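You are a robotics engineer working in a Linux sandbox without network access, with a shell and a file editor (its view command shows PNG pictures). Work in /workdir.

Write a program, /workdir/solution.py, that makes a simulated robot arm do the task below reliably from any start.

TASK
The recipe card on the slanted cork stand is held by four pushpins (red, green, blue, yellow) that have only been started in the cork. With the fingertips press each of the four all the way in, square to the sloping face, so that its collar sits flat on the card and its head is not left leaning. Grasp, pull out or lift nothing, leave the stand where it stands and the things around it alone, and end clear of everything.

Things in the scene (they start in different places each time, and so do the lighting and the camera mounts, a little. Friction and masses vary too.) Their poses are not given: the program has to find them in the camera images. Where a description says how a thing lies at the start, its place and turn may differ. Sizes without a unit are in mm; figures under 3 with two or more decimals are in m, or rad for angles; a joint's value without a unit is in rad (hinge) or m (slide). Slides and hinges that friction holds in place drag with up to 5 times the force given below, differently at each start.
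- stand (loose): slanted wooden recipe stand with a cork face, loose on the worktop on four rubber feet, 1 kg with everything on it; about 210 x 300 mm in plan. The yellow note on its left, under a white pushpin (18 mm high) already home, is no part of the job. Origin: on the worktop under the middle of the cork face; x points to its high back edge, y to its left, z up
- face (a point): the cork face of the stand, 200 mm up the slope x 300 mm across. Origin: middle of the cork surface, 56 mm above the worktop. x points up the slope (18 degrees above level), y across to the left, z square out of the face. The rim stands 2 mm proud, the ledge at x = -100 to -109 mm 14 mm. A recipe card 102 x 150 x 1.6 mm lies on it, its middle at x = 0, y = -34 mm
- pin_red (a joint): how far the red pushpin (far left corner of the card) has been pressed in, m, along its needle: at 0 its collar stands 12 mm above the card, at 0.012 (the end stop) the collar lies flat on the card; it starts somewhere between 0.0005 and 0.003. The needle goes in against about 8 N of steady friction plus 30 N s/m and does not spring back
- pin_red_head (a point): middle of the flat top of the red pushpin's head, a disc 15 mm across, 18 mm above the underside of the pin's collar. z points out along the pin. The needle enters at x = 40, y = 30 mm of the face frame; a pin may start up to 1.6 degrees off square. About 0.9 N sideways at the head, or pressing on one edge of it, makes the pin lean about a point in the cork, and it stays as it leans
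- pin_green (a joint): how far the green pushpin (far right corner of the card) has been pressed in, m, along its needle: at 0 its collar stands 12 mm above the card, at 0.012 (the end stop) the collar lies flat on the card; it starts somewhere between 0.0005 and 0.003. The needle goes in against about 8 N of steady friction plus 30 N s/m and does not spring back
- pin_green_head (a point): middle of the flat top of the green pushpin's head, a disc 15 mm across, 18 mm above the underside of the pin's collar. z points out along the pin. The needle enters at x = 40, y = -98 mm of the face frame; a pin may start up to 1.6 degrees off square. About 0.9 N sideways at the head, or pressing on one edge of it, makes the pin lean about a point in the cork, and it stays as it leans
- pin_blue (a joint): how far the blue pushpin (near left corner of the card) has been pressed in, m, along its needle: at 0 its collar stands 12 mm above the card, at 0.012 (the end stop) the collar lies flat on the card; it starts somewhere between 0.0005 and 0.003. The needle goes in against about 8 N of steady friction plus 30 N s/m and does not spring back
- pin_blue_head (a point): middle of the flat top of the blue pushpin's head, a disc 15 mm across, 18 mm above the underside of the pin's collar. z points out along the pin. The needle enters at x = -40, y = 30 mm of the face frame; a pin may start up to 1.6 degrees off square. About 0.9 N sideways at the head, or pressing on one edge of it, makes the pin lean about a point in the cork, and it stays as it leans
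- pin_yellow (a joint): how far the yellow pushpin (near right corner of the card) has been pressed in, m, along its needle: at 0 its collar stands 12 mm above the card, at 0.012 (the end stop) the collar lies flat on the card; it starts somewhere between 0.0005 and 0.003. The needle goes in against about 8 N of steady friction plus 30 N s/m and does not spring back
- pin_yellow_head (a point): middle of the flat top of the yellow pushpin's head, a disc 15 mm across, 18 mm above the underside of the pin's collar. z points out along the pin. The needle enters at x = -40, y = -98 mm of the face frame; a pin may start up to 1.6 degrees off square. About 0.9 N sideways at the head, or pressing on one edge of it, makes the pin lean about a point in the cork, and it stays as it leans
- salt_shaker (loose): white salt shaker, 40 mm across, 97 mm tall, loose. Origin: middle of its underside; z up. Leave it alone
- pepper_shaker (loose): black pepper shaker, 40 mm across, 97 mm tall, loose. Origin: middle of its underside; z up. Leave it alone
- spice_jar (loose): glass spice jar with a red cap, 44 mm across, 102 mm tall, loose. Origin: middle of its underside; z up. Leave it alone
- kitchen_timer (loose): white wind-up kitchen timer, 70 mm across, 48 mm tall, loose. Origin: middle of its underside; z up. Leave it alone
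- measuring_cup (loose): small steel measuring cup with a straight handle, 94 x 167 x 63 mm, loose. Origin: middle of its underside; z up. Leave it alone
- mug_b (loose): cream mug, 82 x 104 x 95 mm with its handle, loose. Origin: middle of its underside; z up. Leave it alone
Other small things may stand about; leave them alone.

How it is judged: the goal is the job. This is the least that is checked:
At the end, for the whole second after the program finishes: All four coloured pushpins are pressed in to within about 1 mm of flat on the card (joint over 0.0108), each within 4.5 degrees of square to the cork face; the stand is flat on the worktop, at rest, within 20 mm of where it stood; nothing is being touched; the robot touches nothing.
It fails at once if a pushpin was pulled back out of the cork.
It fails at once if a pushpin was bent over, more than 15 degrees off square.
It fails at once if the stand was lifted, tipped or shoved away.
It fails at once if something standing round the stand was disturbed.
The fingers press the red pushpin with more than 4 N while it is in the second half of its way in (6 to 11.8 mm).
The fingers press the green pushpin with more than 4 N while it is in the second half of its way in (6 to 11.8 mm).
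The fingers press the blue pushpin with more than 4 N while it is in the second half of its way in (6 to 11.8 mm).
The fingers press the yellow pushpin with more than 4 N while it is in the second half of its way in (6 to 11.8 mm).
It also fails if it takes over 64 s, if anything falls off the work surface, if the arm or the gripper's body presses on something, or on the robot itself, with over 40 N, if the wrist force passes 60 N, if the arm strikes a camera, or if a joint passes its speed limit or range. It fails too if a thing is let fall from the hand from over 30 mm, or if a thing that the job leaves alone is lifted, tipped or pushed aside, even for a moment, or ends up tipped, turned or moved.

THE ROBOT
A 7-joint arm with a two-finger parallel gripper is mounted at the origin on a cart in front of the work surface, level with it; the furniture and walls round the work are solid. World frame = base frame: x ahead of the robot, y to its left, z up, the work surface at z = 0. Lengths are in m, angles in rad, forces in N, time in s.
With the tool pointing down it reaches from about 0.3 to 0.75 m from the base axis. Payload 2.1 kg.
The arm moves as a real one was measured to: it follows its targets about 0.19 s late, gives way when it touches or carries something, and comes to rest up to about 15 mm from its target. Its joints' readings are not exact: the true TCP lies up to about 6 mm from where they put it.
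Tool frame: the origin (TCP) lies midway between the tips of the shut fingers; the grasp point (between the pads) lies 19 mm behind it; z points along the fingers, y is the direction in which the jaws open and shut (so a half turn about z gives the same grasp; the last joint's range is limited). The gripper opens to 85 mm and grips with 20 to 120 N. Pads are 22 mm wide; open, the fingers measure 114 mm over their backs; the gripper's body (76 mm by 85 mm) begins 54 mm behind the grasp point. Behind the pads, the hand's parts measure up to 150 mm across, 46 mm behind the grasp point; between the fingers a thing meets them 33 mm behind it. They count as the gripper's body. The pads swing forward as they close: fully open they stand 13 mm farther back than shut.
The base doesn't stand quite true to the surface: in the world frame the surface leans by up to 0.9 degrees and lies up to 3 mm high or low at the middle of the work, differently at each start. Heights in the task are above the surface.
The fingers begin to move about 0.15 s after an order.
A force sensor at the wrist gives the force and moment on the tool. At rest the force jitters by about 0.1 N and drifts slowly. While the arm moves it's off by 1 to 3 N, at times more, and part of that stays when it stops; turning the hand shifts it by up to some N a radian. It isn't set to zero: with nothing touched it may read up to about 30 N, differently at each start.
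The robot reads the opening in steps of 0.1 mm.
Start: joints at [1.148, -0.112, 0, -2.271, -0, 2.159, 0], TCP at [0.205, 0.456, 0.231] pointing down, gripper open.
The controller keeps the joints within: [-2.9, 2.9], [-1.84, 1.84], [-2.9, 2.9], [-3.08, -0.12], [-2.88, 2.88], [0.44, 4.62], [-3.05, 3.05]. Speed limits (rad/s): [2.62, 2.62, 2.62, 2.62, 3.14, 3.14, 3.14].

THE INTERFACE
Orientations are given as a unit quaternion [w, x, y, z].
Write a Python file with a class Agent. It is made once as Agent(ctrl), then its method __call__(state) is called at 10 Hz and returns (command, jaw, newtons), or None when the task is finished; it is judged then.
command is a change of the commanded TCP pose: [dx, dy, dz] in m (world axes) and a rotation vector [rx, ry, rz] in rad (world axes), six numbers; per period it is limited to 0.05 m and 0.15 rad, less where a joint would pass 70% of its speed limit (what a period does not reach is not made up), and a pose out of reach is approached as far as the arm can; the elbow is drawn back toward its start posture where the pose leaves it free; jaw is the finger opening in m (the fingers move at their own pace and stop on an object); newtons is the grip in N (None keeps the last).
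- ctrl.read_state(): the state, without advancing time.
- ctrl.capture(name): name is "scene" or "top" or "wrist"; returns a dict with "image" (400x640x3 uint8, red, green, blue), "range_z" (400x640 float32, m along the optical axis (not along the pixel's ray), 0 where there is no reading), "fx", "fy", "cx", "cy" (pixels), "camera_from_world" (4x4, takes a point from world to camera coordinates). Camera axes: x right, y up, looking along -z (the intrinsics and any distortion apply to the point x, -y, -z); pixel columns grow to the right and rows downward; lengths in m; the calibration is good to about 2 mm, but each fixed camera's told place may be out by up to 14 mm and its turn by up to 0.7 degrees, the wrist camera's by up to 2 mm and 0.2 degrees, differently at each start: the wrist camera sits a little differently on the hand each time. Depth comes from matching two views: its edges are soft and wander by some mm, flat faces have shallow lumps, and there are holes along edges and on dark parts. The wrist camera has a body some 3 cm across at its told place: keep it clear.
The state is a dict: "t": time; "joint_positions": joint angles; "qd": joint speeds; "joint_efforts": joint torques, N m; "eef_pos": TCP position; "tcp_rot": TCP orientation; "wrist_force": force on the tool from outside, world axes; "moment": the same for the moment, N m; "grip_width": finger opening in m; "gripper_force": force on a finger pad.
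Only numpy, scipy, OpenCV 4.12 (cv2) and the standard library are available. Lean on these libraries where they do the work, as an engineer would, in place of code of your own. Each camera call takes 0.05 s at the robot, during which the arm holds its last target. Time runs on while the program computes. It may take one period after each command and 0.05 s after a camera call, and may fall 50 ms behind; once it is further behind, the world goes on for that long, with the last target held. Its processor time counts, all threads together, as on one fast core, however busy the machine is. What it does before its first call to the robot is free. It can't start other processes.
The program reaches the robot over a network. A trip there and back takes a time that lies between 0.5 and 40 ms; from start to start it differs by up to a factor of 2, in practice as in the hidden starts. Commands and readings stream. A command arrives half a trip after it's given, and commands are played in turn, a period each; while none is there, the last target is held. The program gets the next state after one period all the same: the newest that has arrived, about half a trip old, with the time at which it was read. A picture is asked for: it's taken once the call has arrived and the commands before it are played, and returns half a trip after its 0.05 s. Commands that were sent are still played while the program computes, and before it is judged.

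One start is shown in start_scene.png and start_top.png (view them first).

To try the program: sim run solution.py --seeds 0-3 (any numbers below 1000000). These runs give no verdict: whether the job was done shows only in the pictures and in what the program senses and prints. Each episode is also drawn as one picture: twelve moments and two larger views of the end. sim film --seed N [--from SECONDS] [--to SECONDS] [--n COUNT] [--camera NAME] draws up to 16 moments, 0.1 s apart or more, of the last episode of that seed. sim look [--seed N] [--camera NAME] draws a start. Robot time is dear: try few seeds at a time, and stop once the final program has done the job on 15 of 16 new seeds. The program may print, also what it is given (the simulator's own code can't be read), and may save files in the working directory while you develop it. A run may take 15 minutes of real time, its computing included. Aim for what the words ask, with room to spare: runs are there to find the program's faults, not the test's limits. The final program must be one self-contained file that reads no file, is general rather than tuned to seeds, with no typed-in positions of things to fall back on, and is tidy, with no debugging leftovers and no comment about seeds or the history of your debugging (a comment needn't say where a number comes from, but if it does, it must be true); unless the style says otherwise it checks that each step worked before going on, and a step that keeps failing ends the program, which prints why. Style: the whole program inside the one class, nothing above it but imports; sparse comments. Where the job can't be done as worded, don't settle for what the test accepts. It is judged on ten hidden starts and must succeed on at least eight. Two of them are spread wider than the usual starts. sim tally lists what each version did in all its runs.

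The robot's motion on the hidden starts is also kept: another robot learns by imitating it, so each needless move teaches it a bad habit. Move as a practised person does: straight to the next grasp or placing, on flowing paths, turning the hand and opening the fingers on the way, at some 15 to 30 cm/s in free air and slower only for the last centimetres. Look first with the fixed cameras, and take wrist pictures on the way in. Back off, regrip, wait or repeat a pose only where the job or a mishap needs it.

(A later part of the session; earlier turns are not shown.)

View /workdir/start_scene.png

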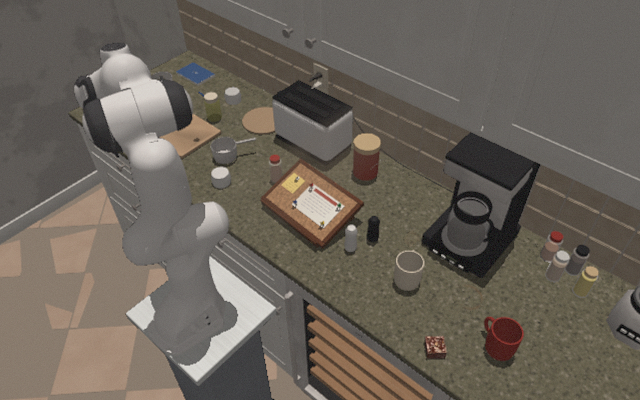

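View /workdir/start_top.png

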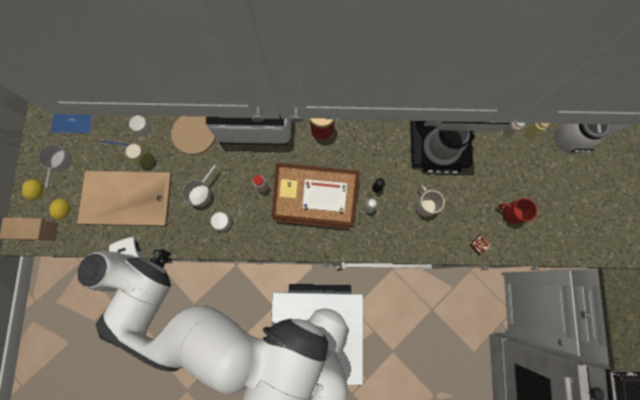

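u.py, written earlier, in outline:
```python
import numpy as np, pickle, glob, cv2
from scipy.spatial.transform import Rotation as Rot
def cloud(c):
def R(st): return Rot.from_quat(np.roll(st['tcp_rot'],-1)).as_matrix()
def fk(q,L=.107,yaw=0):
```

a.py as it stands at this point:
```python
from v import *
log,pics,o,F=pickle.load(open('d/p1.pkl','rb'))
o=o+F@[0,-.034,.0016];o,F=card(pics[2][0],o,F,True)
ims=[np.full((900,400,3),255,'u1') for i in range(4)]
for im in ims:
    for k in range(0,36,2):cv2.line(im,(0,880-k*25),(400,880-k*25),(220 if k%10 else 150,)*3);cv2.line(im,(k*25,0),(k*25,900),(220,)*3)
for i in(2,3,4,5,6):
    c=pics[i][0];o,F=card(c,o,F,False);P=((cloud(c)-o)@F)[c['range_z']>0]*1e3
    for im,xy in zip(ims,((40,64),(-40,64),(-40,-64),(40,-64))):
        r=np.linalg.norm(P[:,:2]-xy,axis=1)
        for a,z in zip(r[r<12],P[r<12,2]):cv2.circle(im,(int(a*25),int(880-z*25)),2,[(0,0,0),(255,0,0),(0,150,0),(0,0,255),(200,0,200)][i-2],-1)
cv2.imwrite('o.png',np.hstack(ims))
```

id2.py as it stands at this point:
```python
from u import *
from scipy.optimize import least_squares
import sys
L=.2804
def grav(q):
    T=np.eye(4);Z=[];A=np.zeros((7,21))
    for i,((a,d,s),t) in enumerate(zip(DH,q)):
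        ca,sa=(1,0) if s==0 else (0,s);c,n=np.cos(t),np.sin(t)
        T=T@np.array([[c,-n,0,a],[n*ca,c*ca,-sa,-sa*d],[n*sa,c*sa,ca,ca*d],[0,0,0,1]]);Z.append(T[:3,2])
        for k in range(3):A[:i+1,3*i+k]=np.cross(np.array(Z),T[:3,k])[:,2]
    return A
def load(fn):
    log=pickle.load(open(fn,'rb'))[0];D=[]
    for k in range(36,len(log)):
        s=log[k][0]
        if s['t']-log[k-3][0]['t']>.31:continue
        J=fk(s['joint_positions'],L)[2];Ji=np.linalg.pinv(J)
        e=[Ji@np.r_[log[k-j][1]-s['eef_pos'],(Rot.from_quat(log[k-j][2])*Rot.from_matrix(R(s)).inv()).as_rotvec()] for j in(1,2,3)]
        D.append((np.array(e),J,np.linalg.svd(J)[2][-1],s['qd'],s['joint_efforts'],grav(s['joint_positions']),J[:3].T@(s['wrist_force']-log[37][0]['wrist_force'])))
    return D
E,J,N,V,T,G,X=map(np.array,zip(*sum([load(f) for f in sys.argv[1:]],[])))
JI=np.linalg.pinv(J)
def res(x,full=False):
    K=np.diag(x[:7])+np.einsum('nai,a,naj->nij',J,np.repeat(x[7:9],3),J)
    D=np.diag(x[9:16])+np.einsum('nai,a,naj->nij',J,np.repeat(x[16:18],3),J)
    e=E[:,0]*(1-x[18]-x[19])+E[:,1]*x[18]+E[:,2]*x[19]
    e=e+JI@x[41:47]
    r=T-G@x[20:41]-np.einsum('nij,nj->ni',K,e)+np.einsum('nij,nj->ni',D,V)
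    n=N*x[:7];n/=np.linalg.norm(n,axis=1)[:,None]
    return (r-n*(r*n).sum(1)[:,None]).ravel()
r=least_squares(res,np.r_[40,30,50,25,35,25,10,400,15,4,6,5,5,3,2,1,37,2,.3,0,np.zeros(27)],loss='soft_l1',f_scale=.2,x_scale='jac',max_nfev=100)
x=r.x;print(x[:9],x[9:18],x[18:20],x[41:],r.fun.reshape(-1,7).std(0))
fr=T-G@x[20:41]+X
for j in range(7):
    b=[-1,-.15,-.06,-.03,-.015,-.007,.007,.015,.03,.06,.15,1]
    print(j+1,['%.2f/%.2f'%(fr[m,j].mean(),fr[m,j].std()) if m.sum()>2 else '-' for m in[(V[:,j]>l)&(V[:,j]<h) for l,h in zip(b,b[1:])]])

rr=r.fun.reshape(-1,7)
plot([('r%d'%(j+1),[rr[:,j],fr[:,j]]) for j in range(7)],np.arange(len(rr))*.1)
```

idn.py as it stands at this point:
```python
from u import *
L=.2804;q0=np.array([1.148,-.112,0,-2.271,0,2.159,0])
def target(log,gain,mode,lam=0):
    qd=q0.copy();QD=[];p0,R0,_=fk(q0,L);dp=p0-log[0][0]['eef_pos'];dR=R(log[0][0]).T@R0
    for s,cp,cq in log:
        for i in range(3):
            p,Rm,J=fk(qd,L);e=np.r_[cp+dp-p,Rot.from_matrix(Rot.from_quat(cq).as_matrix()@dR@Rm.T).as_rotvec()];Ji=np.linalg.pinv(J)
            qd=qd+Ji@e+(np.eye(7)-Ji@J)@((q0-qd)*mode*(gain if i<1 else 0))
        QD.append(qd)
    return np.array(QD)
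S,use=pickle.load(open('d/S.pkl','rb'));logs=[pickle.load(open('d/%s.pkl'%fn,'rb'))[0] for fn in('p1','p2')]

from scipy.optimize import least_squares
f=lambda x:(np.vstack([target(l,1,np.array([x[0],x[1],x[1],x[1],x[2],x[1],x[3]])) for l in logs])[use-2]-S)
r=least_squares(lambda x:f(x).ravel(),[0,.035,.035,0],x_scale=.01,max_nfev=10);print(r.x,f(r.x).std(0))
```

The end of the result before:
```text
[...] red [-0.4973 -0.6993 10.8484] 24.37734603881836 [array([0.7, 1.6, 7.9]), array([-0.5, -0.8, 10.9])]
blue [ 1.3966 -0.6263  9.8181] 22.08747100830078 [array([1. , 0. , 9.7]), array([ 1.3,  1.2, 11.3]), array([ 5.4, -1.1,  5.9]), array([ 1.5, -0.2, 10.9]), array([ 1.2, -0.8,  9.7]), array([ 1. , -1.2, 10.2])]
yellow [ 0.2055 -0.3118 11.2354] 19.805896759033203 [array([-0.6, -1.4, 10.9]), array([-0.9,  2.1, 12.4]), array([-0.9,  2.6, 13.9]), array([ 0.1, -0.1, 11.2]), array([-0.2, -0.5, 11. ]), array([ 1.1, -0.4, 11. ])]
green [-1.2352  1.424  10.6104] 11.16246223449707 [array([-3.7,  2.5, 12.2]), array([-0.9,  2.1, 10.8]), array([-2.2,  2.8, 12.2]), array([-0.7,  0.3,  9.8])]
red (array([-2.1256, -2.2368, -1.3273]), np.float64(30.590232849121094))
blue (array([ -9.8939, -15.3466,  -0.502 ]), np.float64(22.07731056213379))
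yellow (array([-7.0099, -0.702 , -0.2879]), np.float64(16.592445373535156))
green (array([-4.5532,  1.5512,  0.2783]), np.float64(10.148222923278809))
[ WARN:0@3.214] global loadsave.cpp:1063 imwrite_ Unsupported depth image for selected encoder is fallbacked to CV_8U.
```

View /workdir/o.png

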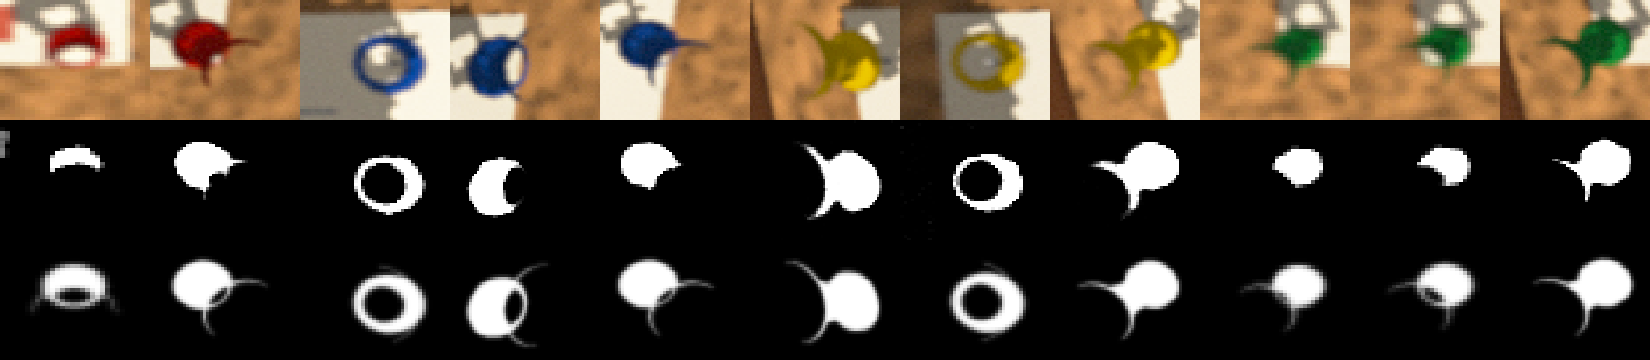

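```bash
cd /workdir; cat > a.py <<'E'
from u import *
L=.2804;q0=np.array([1.148,-.112,0,-2.271,0,2.159,0])
S,use=pickle.load(open('d/S.pkl','rb'))
M=(S[1:]+S[:-1])/2;dS=np.diff(S,axis=0);ok=np.diff(use)==1;M,dS=M[ok],dS[ok]
J=np.array([fk(q,L)[2] for q in M]);N=np.linalg.svd(J)[2][:,-1];N*=np.sign(N[:,2:3])
da=(N*dS).sum(1);task=dS-N*da[:,None];dx=np.einsum('nij,nj->ni',J,dS)
from scipy.ndimage import gaussian_filter1d as g
plot([('da',[np.clip(g(da,1),-.02,.02)]),('q3,q5',[-M[:,2],N[:,4]*-M[:,4]]),('n.(q0-q)',[(N*(q0-M)).sum(1)]),('task dq 1,3,5',[np.clip(task[:,j],-.02,.02) for j in(0,2,4)]),('dx',[np.linalg.norm(dx[:,:3],axis=1)]),('n',[N[:,j] for j in(0,1,4,6)]),('sv',[np.linalg.svd(J)[1][:,-1]])],np.arange(len(M))*.1)
E
python3 a.py; sed -n 150,170p o.txt
```

View /workdir/o.png

```text
    19.5 [ 3.77  1.48 15.52] [ -9.  -11.7   2.1] [ 0.73  0.12 -0.32] [-0.9  1.2 20. ] -0.0
    19.6 [ 3.74  0.74 15.65] [-10.1 -12.1   5.1] [ 0.54  0.27 -0.26] [ 0.   1.7 16.6] -0.0
    19.7 [ 3.69 -0.48 15.78] [-11.2 -12.4   8.1] [ 0.29  0.4  -0.21] [ 1.   1.2 13.6] -0.0
    19.8 [ 3.63 -1.86 15.9 ] [-12.3 -12.2  11.1] [ 0.04  0.51 -0.18] [ 1.9  1.2 10.9] 0.0
    19.9 [ 3.07 -3.16 16.03] [-13.4 -11.7  14.1] [-0.21  0.64 -0.16] [1.9 0.7 8.8] 0.0
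    20.0 [ 1.45 -3.92 16.22] [-14.3 -10.7  17.1] [-0.4   0.81 -0.14] [2.7 1.1 6.6] 0.0
    20.1 [-1.03 -4.05 16.47] [-14.8  -9.5  20.1] [-0.53  1.01 -0.11] [2.7 1.  3.8] 0.0
    20.2 [-3.74 -4.01 16.77] [-14.5  -8.3  23.1] [-0.65  1.23 -0.08] [2.3 0.7 2.5] 0.0
    20.3 [-6.34 -4.34 17.08] [-13.4  -7.1  26.1] [-0.81  1.46 -0.07] [1.6 0.1 0.9] 0.0
    20.4 [-9.06 -4.93 17.51] [-11.5  -5.8  29.1] [-0.97  1.71 -0.06] [ 0.6 -0.2 -0.2] 0.0
    20.5 [-10.86  -4.62  18.6 ] [-8.7 -4.3 32.1] [-0.98  1.81 -0.04] [ 0.1 -0.5 -0.4] 0.0
    20.6 [-10.28  -3.35  20.84] [-5.5 -2.9 35.1] [-0.85  1.67 -0.02] [ 0.8 -0.2 -1. ] 0.0
    20.7 [-7.88 -1.7  23.88] [-2.4 -1.9 38.1] [-0.68  1.36 -0.  ] [ 0.9  0.  -1.1] 0.0
    20.8 [-4.91 -0.12 27.22] [-0.  -1.4 41.1] [-0.49  1.    0.01] [ 0.4 -0.8 -0.2] 0.0
    20.9 [-1.97  1.14 30.52] [ 1.4 -1.4 44.1] [-0.33  0.66  0.02] [ 0.9 -0.8 -0.6] 0.0
    21.0 [ 0.68  2.05 33.64] [ 2.  -1.7 47.1] [-0.21  0.38  0.03] [ 0.6 -0.8 -0.1] 0.0
    21.1 [ 2.59  2.57 36.57] [ 1.8 -2.4 50.1] [-0.12  0.17  0.04] [ 1.1 -0.2 -0.4] 0.0
    21.2 [ 3.46  2.68 39.39] [ 1.1 -3.1 53.1] [-0.06  0.05  0.04] [ 1.  -0.3  0.1] 0.0
    pin -0.04 -0.064
    22.6 [-1.47 -0.16 50.68] [ 0.4  0.3 55.7] [-1.09  1.12 -0.12] [0. 0. 0.] 0.0
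    22.8 [-1.63 -0.05 50.75] [ 0.8  0.3 54.2] [-1.06  1.11 -0.1 ] [ 0.1  0.  -0.3] 0.0
```

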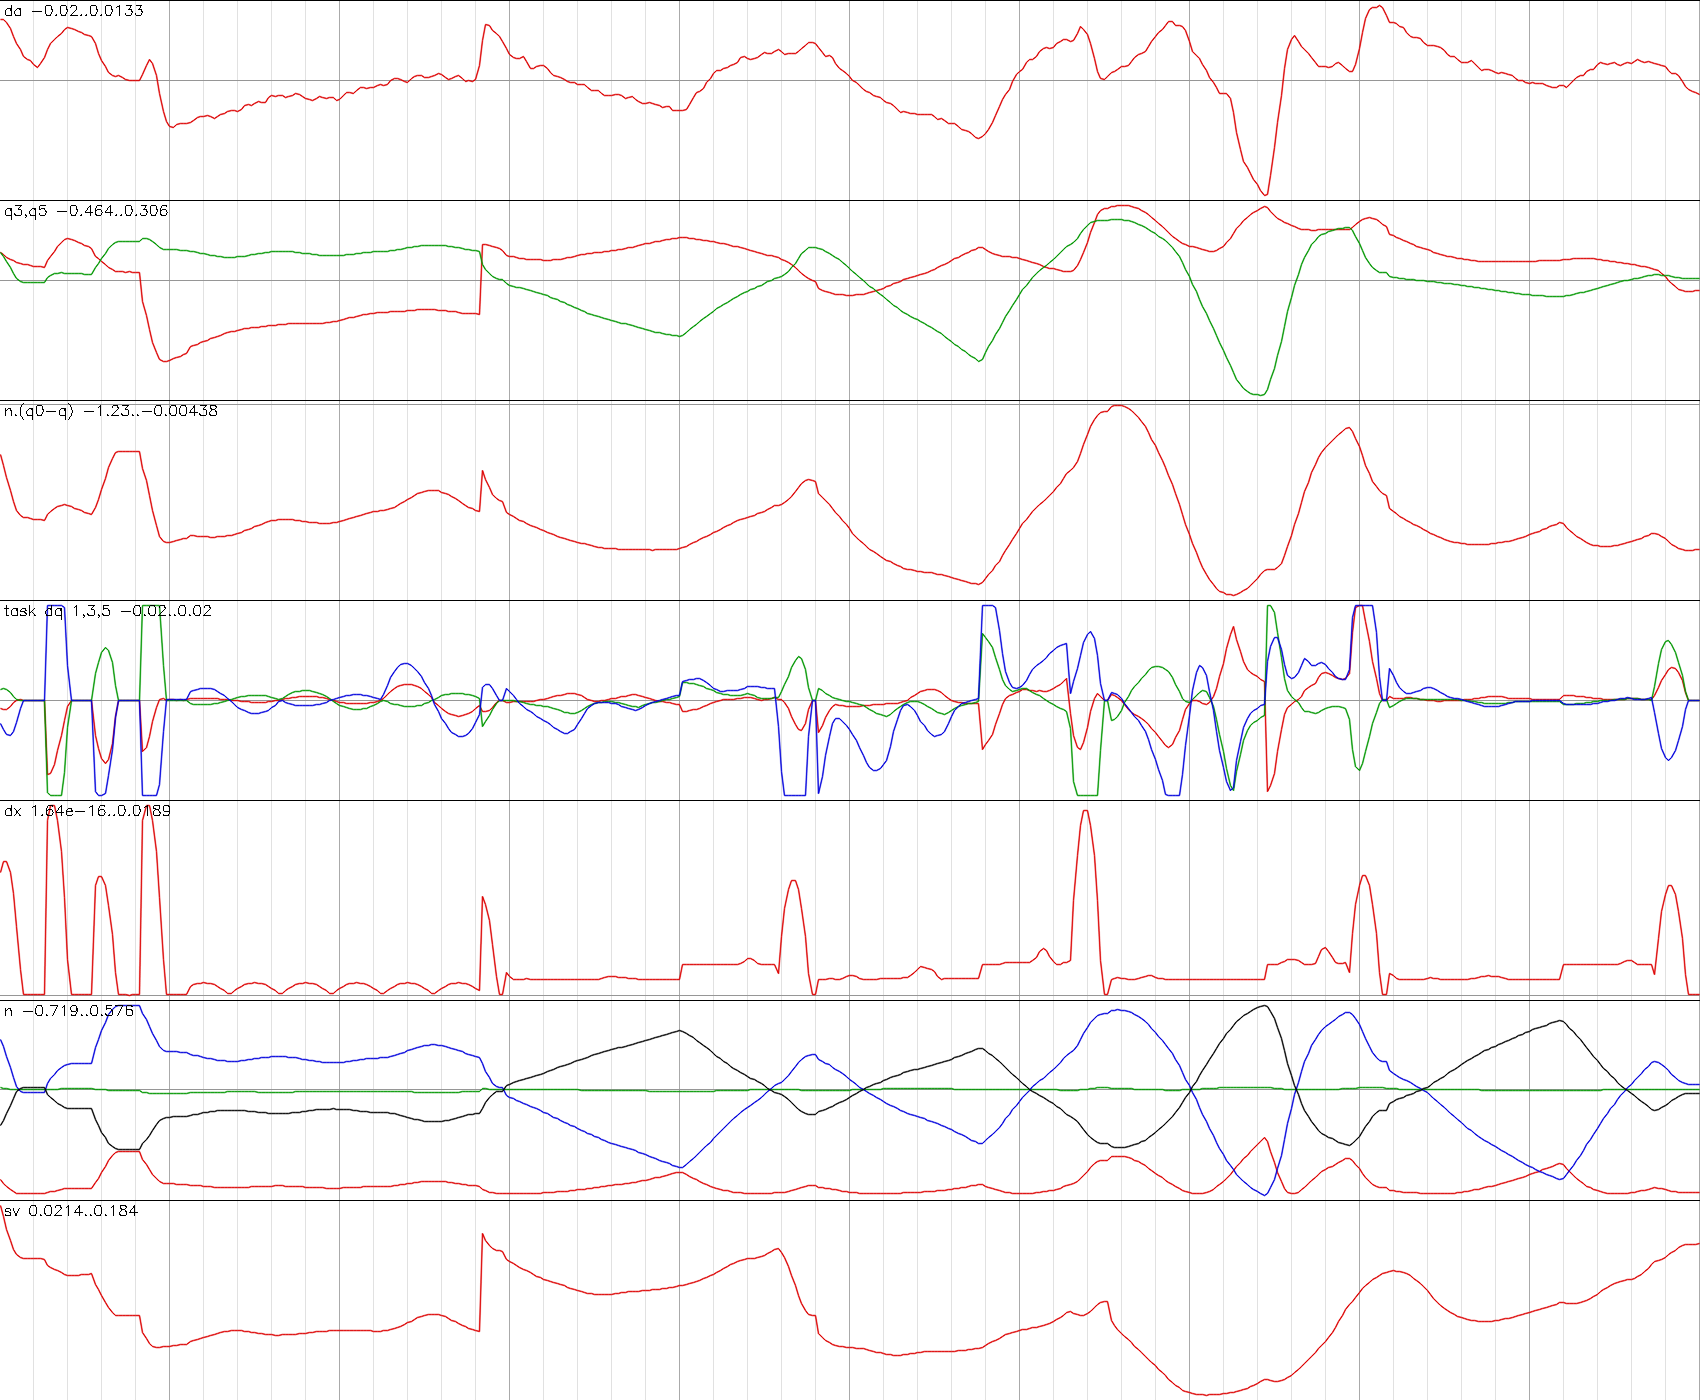

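```bash
cd /workdir; cat >> a.py <<'E'
m=np.linalg.norm(dx[:,:3],axis=1);y=(N*(q0-M))[:,1:6].sum(1)
for lo,hi in((0,1e-5),(1e-5,4e-4),(4e-4,1e-3),(1e-3,2e-3),(2e-3,5e-3),(5e-3,1)):
    k=(m>=lo)&(m<hi);c=y[k]@da[k]/(y[k]@y[k]);print(lo,k.sum(),c,(da[k]-c*y[k]).std())
k=m>1e-4;print(np.linalg.lstsq((N*(q0-M))[k],da[k],rcond=None)[0])
E
python3 a.py
python3 - <<'E'
s=open('idn.py').read()
s=s[:s.index('from scipy.opt')].replace("for s,cp,cq in log:","for k,(s,cp,cq) in enumerate(log):").replace("if i<1 else","if i<1 and np.linalg.norm(cp-log[k-1][1])>1e-5 else")+'''
for g in (.04,.045,.05,.055):print(g,(np.vstack([target(l,g,np.array([0,1,1,1,1,1,0])) for l in logs])[use-2]-S).std(0))
'''
exec(s)
E
```

```text
0 40 0.032350913515355746 0.0045626968062572
1e-05 10 0.05854484673500666 0.0005025530583958077
0.0004 34 0.06424679882356707 0.0009256427987540588
0.001 231 0.03487662767720006 0.0033612794946195866
0.002 126 0.03300479004528019 0.0037670753915435107
0.005 60 0.036252253065214485 0.003911585324009834
[-0.0004  2.5376  0.0584  1.2272  0.103   0.371   0.1045]
0.04 [0.0659 0.0011 0.0686 0.0041 0.0421 0.0035 0.0319]
0.045 [0.0643 0.0011 0.0667 0.0043 0.0429 0.0034 0.0326]
0.05 [0.0632 0.0011 0.0655 0.0045 0.0438 0.0033 0.0334]
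0.055 [0.0626 0.0011 0.065  0.0046 0.0449 0.0033 0.0343]
```

```bash
cd /workdir; cat >> a.py <<'E'
A=(N*(q0-M));B=N*task;k=m>1e-4
for name,X in(('a',A[:,[0,2,4,6]]),('all',A),('ab',np.c_[A[:,[0,2,4,6]],B[:,[0,2,4]]]),('35',A[:,[2,4]]),('357',A[:,[2,4,6]]),('N',np.c_[N,N*M])):
    c=np.linalg.lstsq(X[k],da[k],rcond=None)[0];print(name,c,(da-X@c)[k].std())
plot([('da',[da,.05*y]),('res',[da-.05*y]),('A',[A[:,j] for j in (1,3,5)]),('A',[A[:,j] for j in (2,4,6)]),('q',[M[:,j] for j in (0,2,4,6)]),('m',[m])],np.arange(len(M))*.1)
E
python3 a.py|tail -6
```

View /workdir/o.png

```text
a [0.0002 0.0397 0.0025 0.0263] 0.0034550088168600513
all [-0.0004  2.5376  0.0584  1.2272  0.103   0.371   0.1045] 0.0023687952959242893
ab [0.0003 0.0403 0.0028 0.026  0.5165 0.2621 0.6195] 0.003421113631721243
35 [0.0335 0.0265] 0.0035189555218213897
357 [0.0386 0.0042 0.0244] 0.003445564580531361
N [-0.1158  0.1236 -0.1146  3.9009 -0.135  -4.0991 -0.2017 -0.0006 -3.1847 -0.0585  0.9187  0.0236  1.2191 -0.4237] 0.0018241190165771966
```

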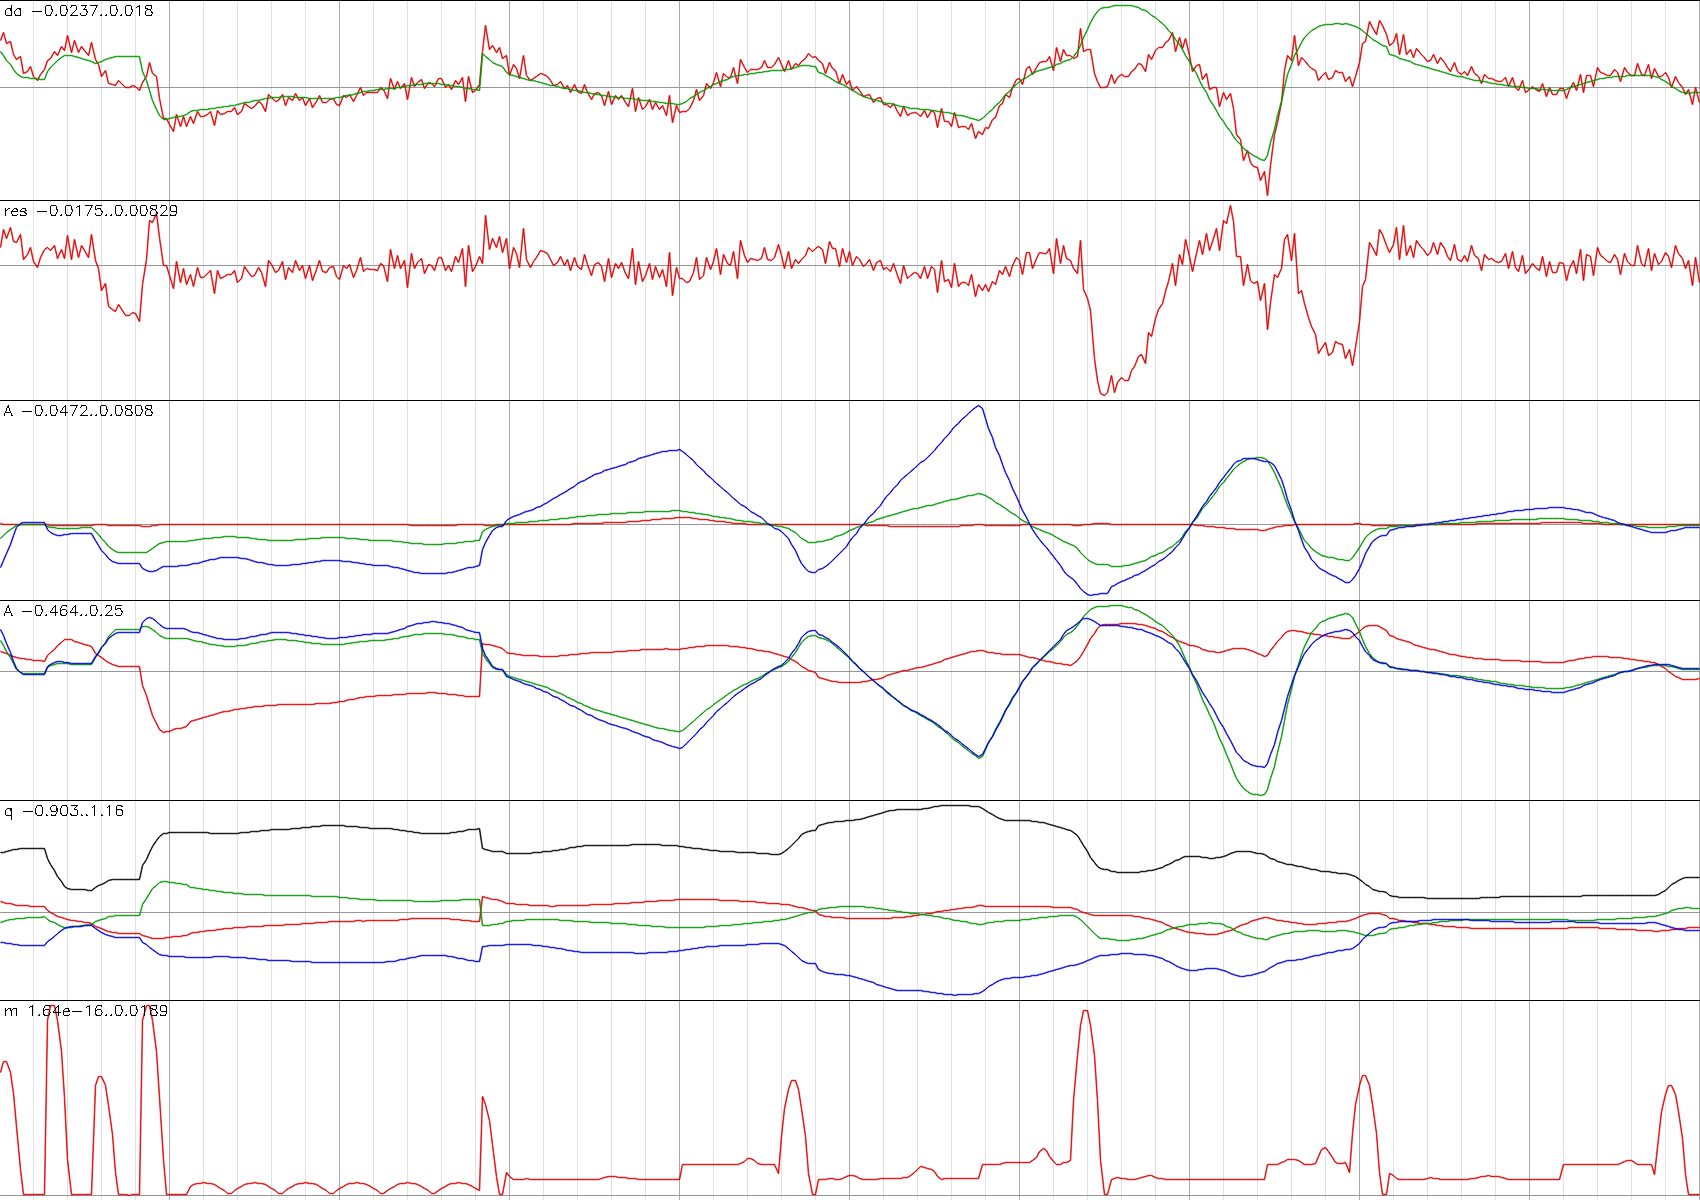

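```bash
cd /workdir; cat > model.py <<'E'
# dev tool: approximate offline arm + pin model
from u import *
L=.2804;q0=np.array([1.148,-.112,0,-2.271,0,2.159,0])
KQ=np.array([40,30,50,25,35,25,10.]);KX=np.repeat([400,15.],3);DQ=np.array([4,6,5,5,3,2,1.]);DX=np.repeat([37,2.],3)
FR=np.array([.85,.85,.8,.78,.84,.76,.34])
MS=[5,.65,3.2,3.6,1.2,1.7,1.9];CM=[[0,0,-.05],[0,-.03,0],[.03,.04,-.07],[-.05,.1,.03],[-.01,.04,-.04],[.06,-.01,-.01],[0,0,.13]]
def mass(q):
    T=np.eye(4);Z=[];O=[];M=np.diag([.3,.3,.3,.3,.1,.1,.1])
    for i,((a,d,s),t) in enumerate(zip(DH,q)):
        ca,sa=(1,0) if s==0 else (0,s);c,n=np.cos(t),np.sin(t)
        T=T@np.array([[c,-n,0,a],[n*ca,c*ca,-sa,-sa*d],[n*sa,c*sa,ca,ca*d],[0,0,0,1]]);Z.append(T[:3,2]);O.append(T[:3,3])
        z=np.array(Z);Jv=np.cross(z,T[:3,:3]@CM[i]+T[:3,3]-np.array(O));M[:i+1,:i+1]+=MS[i]*Jv@Jv.T+.01*z@z.T
    return M
class Arm:
    def __init__(s,delay=.08,fr=FR,bias=np.zeros(7),o=None,F=None,k=1,rng=None):
        s.q=q0.copy();s.v=np.zeros(7);s.qd=q0.copy();s.t=0;s.hist=[(0,q0.copy())];s.delay=delay;s.fr=fr;s.bias=bias;s.lam=np.zeros(10)
        s.o,s.F,s.k=o,F,k;s.f=np.zeros(3);s.rng=rng or np.random.default_rng(0);s.pins=[];s.fmax=0;s.clip=0;s.q4=0
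        if o is not None:s.pins=[dict(xy=np.array(xy),h=s.rng.uniform(.009,.0115),lean=s.rng.uniform(-.02,.02,2),mx=0,off=None) for xy in((.04,.064),(-.04,.064),(-.04,-.064),(.04,-.064))]
    def command(s,d):
        d=np.array(d);d[:3]*=min(1,.05/(np.linalg.norm(d[:3])+1e-12));d[3:]*=min(1,.15/(np.linalg.norm(d[3:])+1e-12))
        q=s.qd;p,Rm,J=fk(q,L);gp=p+d[:3];gR=Rot.from_rotvec(d[3:]).as_matrix()@Rm
        for i in range(6):
            p,Rm,J=fk(q,L);q=q+J.T@np.linalg.solve(J@J.T+1e-4*np.eye(6),np.r_[gp-p,Rot.from_matrix(gR@Rm.T).as_rotvec()])
            if i==0:
                n=np.linalg.svd(J)[2][-1];pull=.065*(q0-q)*[0,1,1,1,1,1,0];pull[3]+=8*max(0,-2.78-q[3]);q=q+n*np.clip(n@pull,-.03,.03)
            q[3]=max(q[3],-3.08)
        sc=max(1,(abs(q-s.qd)/(.07*np.array([2.62]*4+[3.14]*3))).max());s.clip+=sc>1;s.qd=s.qd+(q-s.qd)/sc
        s.hist+=[(s.t+1e-9,s.hist[-1][1]),(s.t+.1,s.qd)];s.run(.1)
    def run(s,T):
        n=max(1,round(T/.01));dt=T/n;M=mass(s.q);Jf=fk(s.q)[2];K=np.diag(KQ)+Jf.T*KX@Jf;D=np.diag(DQ)+Jf.T*DX@Jf;W=np.linalg.inv(M+dt*D)
        ts=[h[0] for h in s.hist[-8:]];qs=np.array([h[1] for h in s.hist[-8:]])
        for i in range(n):
            s.t+=dt;qd=np.array([np.interp(s.t-s.delay,ts,c) for c in qs.T]);v=W@(M@s.v+dt*(K@(qd-s.q)+s.bias))
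            A=np.eye(7);lo=list(-s.fr);hi=list(s.fr);tgt=[0]*10;pin=None
            if s.pins:
                if i%5==0:p,Rm,J=fk(s.q,L);Jp=s.F.T@J[:3];x=(p-s.o)@s.F
                for P in s.pins:
                    off=x[:2]-P['xy']-P['lean']*(P['h']+.023)
                    if (abs(off)<[.018,.013]).all() and x[2]<P['h']+.018+.002:pin=P;break
                if pin:
                    A=np.vstack([A,Jp[[2,0,1]]]);tgt[7]=min(0,-(x[2]-pin['h']-.018)/dt);lev=pin['h']+.023
                    lo+=[0,0,0];hi+=[8*s.k+30*abs(Jp[2]@s.v) if pin['h']>0 else 200,0,0];rel=pin['lean']+(Rm[:,2]@s.F)[:2]
            if not pin:s.lam[7:]=0
            m=len(A);B=W@A.T*dt;G=A@B;lam=s.lam[:m];u=A@v
            for it in range(8):
                for j in range(m):
                    if j>7:
                        N=lam[7];c=N*pin['lean'][j-8]-N*.004/lev*np.tanh(rel[j-8]/.01);w=.9*s.k;lo[j]=max(-.8*N,min(c-w,.8*N));hi[j]=min(.8*N,max(c+w,-.8*N))
                    lam[j]=min(hi[j],max(lo[j],lam[j]-(u[j]+G[j]@lam-tgt[j])/G[j,j]))
            s.v=v+B@lam;s.q=s.q+dt*s.v;s.q4=min(s.q4,s.q[3])
            if s.pins:
                dx=Jp@s.v*dt;x=x+dx;s.f+=.3*(s.F@s.lam[[8,9,7]]-s.f);s.fmax=max(s.fmax,np.linalg.norm(s.f))
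                if pin and lam[7]>0:
                    if pin['off'] is None:pin['off']=off
                    if lam[7]>=8*s.k:pin['h']=max(0,min(pin['h'],x[2]-.018))
                    for j in(0,1):
                        if abs(lam[8+j])<.799*lam[7]:pin['lean'][j]+=dx[j]/lev
                    pin['mx']=max(pin['mx'],np.linalg.norm(pin['lean']))
    def state(s):
        p,Rm,_=fk(s.q,L)
        return dict(t=s.t,joint_positions=s.q.copy(),qd=s.v+s.rng.normal(0,.002,7),eef_pos=p,tcp_rot=np.roll(Rot.from_matrix(Rm).as_quat(),1),wrist_force=s.f+s.rng.normal(0,.3,3)+3,grip_width=0.)
if __name__=='__main__':
    from scipy.optimize import least_squares
    log,_,o,F=pickle.load(open('d/p1.pkl','rb'))
    def f(x):
        a=Arm(x[0],FR,np.r_[0,x[1],0,x[2],0,x[3],0]);cp=log[0][0]['eef_pos'];cq=Rot.from_matrix(R(log[0][0]));E=[]
        for (s,p,q),nx in zip(log,log[1:]):
            if nx[0]['t']-s['t']>.105:a.run(nx[0]['t']-s['t']-.1)
            q=Rot.from_quat(q);a.command(np.r_[p-cp,(q*cq.inv()).as_rotvec()]);cp,cq=p,q;E.append((a.state()['eef_pos']-nx[0]['eef_pos'])@F*1e3)
        return np.array(E)[28:]
    r=least_squares(lambda x:f(x).ravel(),[.08,.3,-.3,-.1],diff_step=.05,x_scale=[.01,.1,.1,.1],max_nfev=6);print(r.x,f(r.x).std(0),abs(f(r.x)).max(0))
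E
OMP_NUM_THREADS=1 python3 model.py
```

```text
[ 0.0966  1.3221 -0.7695 -0.4948] [0.7174 1.3969 0.7018] [2.621  4.3103 1.8595]
```

```bash
cd /workdir; cat > solution.py <<'E'
import cv2
import numpy as np
from scipy import ndimage
from scipy.interpolate import CubicHermiteSpline
from scipy.optimize import least_squares
from scipy.spatial.transform import Rotation


class Agent:
    """Presses the four pushpins home with shut fingertips held square to the card.

    The card frame (origin, axes) lies in the middle of the card's top: x up the
    slope, y to the left, z out of the face. Steps are generators of commands.
    """

    PERIOD = 0.1
    GRIP = 60.0

    CARD_ON_FACE = np.array([0.0, -0.034, 0.0016])
    CARD_HALF = np.array([0.051, 0.075])
    PINS = {"red": (0.04, 0.064), "blue": (-0.04, 0.064),
            "yellow": (-0.04, -0.064), "green": (0.04, -0.064)}
    HEAD_HOME = 0.018
    HOVER = 0.052
    PRESS_SPEED = 0.02
    MAX_FORCE = 48.0

    # Arm: modified DH rows (a, d, quarter turns), then the springs at its joints
    # and flange and its dry friction, fitted to its motion and joint torques.
    LINKS = ((0, 0.333, 0), (0, 0, -1), (0, 0.316, 1), (0.0825, 0, 1),
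             (-0.0825, 0.384, -1), (0, 0, 1), (0.088, 0.107, 1))
    TOOL_LENGTH = 0.1734
    JOINT_SPRING = np.array([40.0, 30, 50, 25, 35, 25, 10])
    FLANGE_SPRING = np.repeat([400.0, 15.0], 3)
    JOINT_FRICTION = np.array([0.85, 0.85, 0.8, 0.78, 0.84, 0.76, 0.34])
    SAG_TORQUE = np.array([0, 1.3, 0, -0.8, 0, -0.5, 0])

    G = dict(ki=.25, kr=.15, kc=.15, kp=0., eps=.01, ff=1., ant=2., null=1.)

    def __init__(self, ctrl):
        self.ctrl = ctrl
        self.steps = self.job()

    def __call__(self, state):
        self.state = state
        self.pos = np.asarray(state["eef_pos"])
        self.rot = Rotation.from_quat(np.roll(state["tcp_rot"], -1))
        try:
            return next(self.steps, None)
        except RuntimeError as reason:
            print(f"Stopped: {reason}")
            return None

    def job(self):
        self.aim, self.aim_rot = self.pos, self.rot
        self.sent, self.sent_rot = self.pos, self.rot
        self.velocity = np.zeros(3)
        self.trim = np.zeros(6)
        self.tip_offset = np.zeros(3)
        mount = self.camera_mount()
        self.find_stand()
        yield from self.glide([0.0, 0.1, 0.125], [0.08, -0.1, -0.1], 2.0)
        view = self.ctrl.capture("wrist")
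        self.find_card(view, first=True)
        self.find_fingertips(view, mount)
        for name, place in self.PINS.items():
            yield from self.glide([*place, self.HOVER], [0, 0, -0.03], 0.9)
            yield from self.press(name, np.array(place))
        yield from self.glide([*place, 0.1], [0, 0, 0], 0.7)

    # Motion

    def tip(self):
        return (self.pos + self.rot.apply(self.tip_offset) - self.origin) @ self.axes

    def square(self):
        return Rotation.from_matrix(self.axes * [1, -1, -1])

    def tcp_for(self, tip):
        return self.origin + self.axes @ tip - self.square().apply(self.tip_offset)

    def jacobians(self):
        point, frame, points, axes = np.zeros(3), np.eye(3), [], []
        for (a, d, turns), angle in zip(self.LINKS, self.state["joint_positions"]):
            point = point + a * frame[:, 0]
            frame = frame @ Rotation.from_euler("XZ", [turns * np.pi / 2, angle]).as_matrix()
            point = point + d * frame[:, 2]
            points.append(point)
            axes.append(frame[:, 2])
        return [np.hstack([np.cross(axes, end - points), axes]).T
                for end in (point, point + self.TOOL_LENGTH * axes[-1])]

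    def command(self, aim, aim_rot, push=0.0):
        """Step to a pose, leading it by what the arm gives to friction, weight and the push."""
        twist = np.r_[aim - self.aim, (aim_rot * self.aim_rot.inv()).as_rotvec()] / self.PERIOD
        return self.lead(aim, aim_rot, twist, push)

    def lead(self, aim, aim_rot, twist, push):
        G = self.G
        flange, tool = self.jacobians()
        give = tool @ np.linalg.inv(np.diag(self.JOINT_SPRING) + flange.T * self.FLANGE_SPRING @ flange)
        free = np.linalg.svd(tool)[2][-1]
        q = self.state["joint_positions"]
        speeds = np.linalg.pinv(tool) @ twist - G['null'] * 0.65 * free * (free[[2, 4]] @ q[[2, 4]])
        friction = G['ff'] * self.JOINT_FRICTION * np.tanh(speeds / G['eps'])
        normal = self.axes[:, 2]
        per_newton = give @ tool[:3].T @ normal
        self.softness = per_newton[:3] @ normal
        lead = self.trim + give @ (friction - self.SAG_TORQUE) - push * per_newton
        target, target_rot = aim + lead[:3], Rotation.from_rotvec(lead[3:]) * aim_rot
        step = np.r_[target - self.sent, (target_rot * self.sent_rot.inv()).as_rotvec()]
        step /= max(1, np.linalg.norm(step[:3]) / 0.045, np.linalg.norm(step[3:]) / 0.14)
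        self.sent, self.sent_rot = self.sent + step[:3], Rotation.from_rotvec(step[3:]) * self.sent_rot
        self.aim, self.aim_rot, self.velocity = aim, aim_rot, twist[:3]
        return step, 0.0, self.GRIP

    def glide(self, tip, end_velocity, duration):
        path = CubicHermiteSpline([0, duration], [self.aim, self.tcp_for(tip)],
                                  [self.velocity, self.axes @ end_velocity])
        start = self.aim_rot
        turn = (self.square() * start.inv()).as_rotvec()
        for s in np.linspace(0, 1, round(duration / self.PERIOD) + 1)[1:]:
            yield self.command(path(s * duration), Rotation.from_rotvec(turn * s * s * (3 - 2 * s)) * start)

    def steer(self, place, gain):
        self.trim[:3] += gain * self.axes[:, :2] @ (place - self.tip()[:2])
        self.trim[3:] += self.G['kr'] * gain / self.G['ki'] * (self.square() * self.rot.inv()).as_rotvec()

    def press(self, name, place):
        G = self.G
        self.find_card(self.ctrl.capture("wrist"))
        normal = self.axes[:, 2]
        down = np.r_[-self.PRESS_SPEED * normal, 0, 0, 0]
        stride = self.PRESS_SPEED * self.PERIOD
        height, readings = self.HOVER, []
        self.phase = 'appr'
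        while True:
            readings.append(self.state["wrist_force"] @ normal)
            zero = np.median(readings[-9:])
            if readings[-1] - zero > 2.5 and self.tip()[2] < 0.035:
                break
            if len(readings) > 2:
                self.steer(place, G['ki'])
            height -= stride
            yield self.lead(self.tcp_for([*place, height]), self.square(), down, 0)
        self.phase = 'press'
        touch = self.tip()
        heights, push = [], 0.0
        while True:
            force = self.state["wrist_force"] @ normal - zero
            heights.append(self.tip()[2])
            if force > self.MAX_FORCE or (touch[2] - heights[-1] > 0.007 and heights[-3] - heights[-1] < 0.0004):
                break
            self.steer(touch[:2], G['kc'])
            height -= stride
            push += 0.6 * (force + G['ant'] - push)
            yield self.lead(self.tcp_for([*(place + G['kp'] * (touch - self.tip())[:2]), height + push * self.softness]), self.square(), down, push)
        self.report = (name, (touch[:2] - place) * 1e3, touch[2] * 1e3, (self.tip() - touch) * 1e3, force)
        self.phase = 'free'
        yield self.lead(self.tcp_for([*place, heights[-1] + 0.012]), self.square(), np.r_[0.15 * normal, 0, 0, 0], 0)

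    # Vision

    def camera_mount(self):
        tool = np.eye(4)
        tool[:3, :3], tool[:3, 3] = self.rot.as_matrix(), self.pos
        return self.ctrl.capture("wrist")["camera_from_world"] @ tool

    @staticmethod
    def cloud(view):
        depth = np.where(view["range_z"] > 0, view["range_z"], np.nan)
        v, u = np.indices(depth.shape, dtype=np.float32)
        points = np.dstack([(u - view["cx"]) / view["fx"] * depth, (view["cy"] - v) / view["fy"] * depth, -depth])
        return cv2.transform(points, np.linalg.inv(view["camera_from_world"])[:3])

    @staticmethod
    def sample(view, image, points):
        x, y, z = cv2.split(cv2.transform(points, view["camera_from_world"][:3]))
        pixels = np.dstack([view["cx"] - view["fx"] * x / z, view["cy"] + view["fy"] * y / z])
        return cv2.remap(image, pixels.astype(np.float32), None, cv2.INTER_LINEAR)

    @staticmethod
    def fit_plane(points, tolerances):
        inliers = points
        for tolerance in (*tolerances, 0):
            if len(inliers) < 100:
                raise RuntimeError("too little of the surface is in view")
            middle = inliers.mean(0, dtype=float)
            normal = np.linalg.eigh(np.cov(inliers.T))[1][:, 0]
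            inliers = points[abs((points - middle) @ normal) < tolerance]
        return middle, normal * np.sign(normal[2])

    @staticmethod
    def largest_patch(mask, thinning):
        labels, _ = ndimage.label(ndimage.binary_opening(ndimage.binary_closing(mask), iterations=thinning))
        return mask & (labels == 1 + np.bincount(labels.ravel(), minlength=2)[1:].argmax())

    def find_stand(self):
        points = self.cloud(self.ctrl.capture("top"))
        near = (points[..., 0] > 0.2) & (np.hypot(points[..., 0], points[..., 1]) < 0.85)
        worktop, up = self.fit_plane(points[near & (abs(points[..., 2]) < 0.035)][::5], (0.015, 0.008, 0.005))
        height = (points - worktop) @ up
        band = near & (height > 0.012) & (height < 0.105)
        blurred = cv2.GaussianBlur(np.dstack([np.nan_to_num(points), np.isfinite(height)]), (0, 0), 2.5)
        normals = np.cross(*np.gradient(blurred[..., :3] / (blurred[..., 3:] + 1e-9), axis=(0, 1)))
        slope = np.degrees(np.arctan2(np.linalg.norm(np.cross(normals, up), axis=2), abs(normals @ up)))
        middle, normal = self.fit_plane(points[self.largest_patch(band & (abs(slope - 18) < 9), 2)], (0.006, 0.005))
        face = points[self.largest_patch(band & (abs((points - middle) @ normal) < 0.008), 3)]
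        left = np.cross(normal, up)
        left /= np.linalg.norm(left)
        self.axes = np.column_stack([np.cross(left, normal), left, normal])
        centre, size, _ = cv2.minAreaRect(((face - middle) @ self.axes[:, :2]).astype(np.float32))
        middle += self.axes[:, :2] @ centre
        middle[2] = (middle - worktop) @ up
        self.origin = middle + self.axes @ self.CARD_ON_FACE

    def find_card(self, view, first=False):
        points = self.cloud(view)
        local = (points - self.origin) @ self.axes + self.CARD_ON_FACE
        cork = (abs(local) < [0.085, 0.135, 0.02]).all(2)
        middle, normal = self.fit_plane(points[cork][::7], (0.006, 0.003))
        relief = (points - middle) @ normal
        flat = cork & (abs(relief) < 0.003)

        # Blue over red tells card from cork in light and in shadow alike.
        colour = view["image"].astype(np.float32) + 1
        pallor = np.clip(180 * colour[..., 2] / colour[..., 0], 0, 255)
        white = pallor > cv2.threshold(pallor[flat].astype(np.uint8), 0, 255, cv2.THRESH_OTSU)[0]
        levelled = points[flat] + np.outer(~white[flat], normal) * self.CARD_ON_FACE[2]
        middle, normal = self.fit_plane(levelled[::3], (0.0015, 0.001))
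        left = np.cross(normal, self.axes[:, 0])
        left /= np.linalg.norm(left)
        axes = np.column_stack([np.cross(left, normal), left, normal])
        origin = self.origin + normal * ((middle - self.origin) @ normal)
        if first:
            card = points[self.largest_patch(flat & white, 1)] - origin
            angle = cv2.minAreaRect((card @ axes[:, :2]).astype(np.float32))[2]
            axes = axes @ Rotation.from_euler("z", (angle + 45) % 90 - 45, degrees=True).as_matrix()
            origin = origin + axes[:, :2] @ (np.percentile(card @ axes[:, :2], 0.5, axis=0) + self.CARD_HALF)

        clear = ~ndimage.binary_dilation(relief > 0.006, iterations=2)
        layers = np.dstack([colour[..., 2], white, clear])
        across = np.linspace(-0.005, 0.005, 51)
        rows, gaps = [], []
        for axis, side in ((0, -1), (0, 1), (1, -1), (1, 1)):
            reach = self.CARD_HALF[1 - axis] - 0.003
            along = np.arange(-reach, reach, 0.001)
            strip = (origin + np.outer(side * (self.CARD_HALF[axis] + across), axes[:, axis])
                     + np.outer(along, axes[:, 1 - axis])[:, None])
            blue, pale, seen = cv2.split(self.sample(view, layers, strip))
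            edge = ndimage.gaussian_filter1d(blue, 2.5, axis=1, order=1).argmin(1)
            inside = pale[np.arange(len(along)), np.maximum(edge - 6, 0)]
            for i in np.flatnonzero((seen.min(1) > 0.99) & (inside > 0.5) & (pale[:, -1] < 0.5)):
                rows.append([side, 0, -side * along[i]] if axis == 0 else [0, side, side * along[i]])
                gaps.append(across[edge[i]])
        rows = np.reshape(rows, (-1, 3))
        fit = least_squares(lambda move: rows @ move - gaps, np.zeros(3), loss="soft_l1", f_scale=0.0003)
        self.fitinfo = (np.count_nonzero(rows[abs(fit.fun) < 0.001, :2], axis=0), len(rows), fit.x * 1e3)
        self.origin = origin + axes[:, :2] @ fit.x[:2]
        self.axes = axes @ Rotation.from_euler("z", fit.x[2]).as_matrix()

    def find_fingertips(self, view, mount):
        """Where the camera sees the pads shows how far it sits from its told place."""
        points = self.cloud({**view, "camera_from_world": mount})
        fingers = points[(abs(points - [-0.01, 0, -0.018]) < [0.006, 0.012, 0.007]).all(2)]
        side = fingers[abs(fingers[:, 0] - np.percentile(fingers[:, 0], 25)) < 0.001]
        self.tip_offset = np.array([np.median(side[:, 0]) + 0.011, np.percentile(side[:, 1], [3, 97]).mean(), 0])
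E
cat > off.py <<'E'
import os;os.environ['OMP_NUM_THREADS']='1';os.environ['OPENBLAS_NUM_THREADS']='1'
from model import *
import solution,sys
from multiprocessing import Pool
def ep(a):
    seed,G,verbose=a;r=np.random.default_rng(seed)
    y=r.uniform(-.08,.2);yaw=r.uniform(-28,28);F=Rot.from_euler('ZY',[yaw,-18],degrees=True).as_matrix();c=np.array([r.uniform(.45,.53),y,.056]);o=c+F@[0,-.034,0]
    k=r.choice([1,1,1.5,2.5,5]);arm=Arm(r.uniform(.085,.11),FR*r.uniform(.8,1.2,7),np.array([0,1.3,0,-.77,0,-.5,0])*r.uniform(.8,1.2)+r.normal(0,.07,7),o,F,k,r)
    class C:
        def capture(s,n):arm.run(.075)
    class A(solution.Agent):
        def camera_mount(s):pass
        def find_fingertips(s,*a):pass
        def find_stand(s,*a):s.origin=o+r.normal(0,.005,3);s.axes=F
        def find_card(s,v,first=False):s.origin=o+r.normal(0,.001 if first else .0007,3);s.axes=F
    ag=A(C());ag.G={**getattr(ag,'G',{}),**G}
    for kk,v in G.items():setattr(ag,kk,v)
    while arm.t<64:
        u=ag(arm.state())
        if u is None:break
        if verbose:print('%.1f'%arm.t,getattr(ag,'phase',''),(ag.tip()*1e3).round(1),(arm.f@F).round(1),(arm.v*1e3).round(0),np.degrees((ag.rot*ag.square().inv()).as_rotvec()@F).round(1))
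        arm.command(u[0])
    return [[np.degrees(np.linalg.norm(p['lean'])),np.degrees(p['mx']),p['h']*1e3,*(abs(p['off'])*1e3 if p['off'] is not None else (99,99)),arm.fmax,arm.t,k,arm.clip,arm.q4,c[0],y,yaw] for p in arm.pins]
if __name__=='__main__':
  with Pool(4) as P:
    for g in sys.argv[1:]:
        X=np.array(P.map(ep,[(s,eval('dict(%s)'%g),0) for s in range(32)]));Y=X.reshape(-1,X.shape[2]);pc=lambda j:np.percentile(Y[:,j],[50,90,100]).round(1)
        print(g,'lean',pc(0),'mx',pc(1),'h',Y[:,2].max().round(2),'offx',pc(3),'offy',pc(4),'F',pc(5),'t',pc(6),'bad',np.flatnonzero(X[:,:,0].max(1)>4),flush=True)
E
time python3 off.py "" ff=0 null=0 eps=.03 ant=0 ant=-2 kp=.7
```

```text
 lean [ 1.1  2.3 68.9] mx [ 1.4  4.4 69.1] h 0.0 offx [ 0.8  2.2 17.7] offy [0.8 2.7 8.2] F [33.3 54.8 72.9] t [20.6 26.3 40.4] bad [18 20 23 30]
ff=0 lean [ 1.1  3.5 68.3] mx [ 1.5  5.4 68.3] h 0.0 offx [ 0.8  3.5 17.5] offy [0.8 2.5 5. ] F [ 34.2  54.3 111. ] t [20.3 27.1 45.2] bad [18 20 23 26 27 30]
null=0 lean [ 1.1  2.6 68.6] mx [ 1.4  5.4 68.6] h 11.35 offx [ 0.8  2.  17.8] offy [1.1 2.5 7.2] F [ 34.8  55.2 119.5] t [19.6 26.3 44.8] bad [15 18 20 23 30]
eps=.03 lean [ 1.1  2.4 60.4] mx [ 1.4  4.2 60.4] h 0.0 offx [ 0.9  2.1 17.6] offy [0.9 2.5 6.6] F [33.3 55.  76.1] t [19.9 26.  26.8] bad [18 20 23 30]
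ant=0 lean [ 1.1  2.5 78.6] mx [ 1.4  4.5 78.6] h 11.35 offx [ 0.8  2.5 17.5] offy [0.8 3.  9.4] F [32.8 54.  57.5] t [19.8 26.2 44.7] bad [16 18 20 23 24 30]
ant=-2 lean [ 1.2  3.9 73.8] mx [ 1.5  4.7 73.8] h 11.35 offx [ 0.8  2.4 17.9] offy [0.8 3.  9.2] F [33.4 53.6 57.7] t [20.9 26.7 49.4] bad [ 6 12 16 18 20 23 30]
kp=.7 lean [ 1.1  3.2 80.1] mx [ 1.4  4.8 80.1] h 2.43 offx [ 0.8  2.2 17.8] offy [0.8 2.9 8.2] F [33.3 54.6 77.7] t [19.8 26.3 47.9] bad [18 20 23 30]

real	1m27.398s
user	5m8.090s
sys	0m0.322s
```

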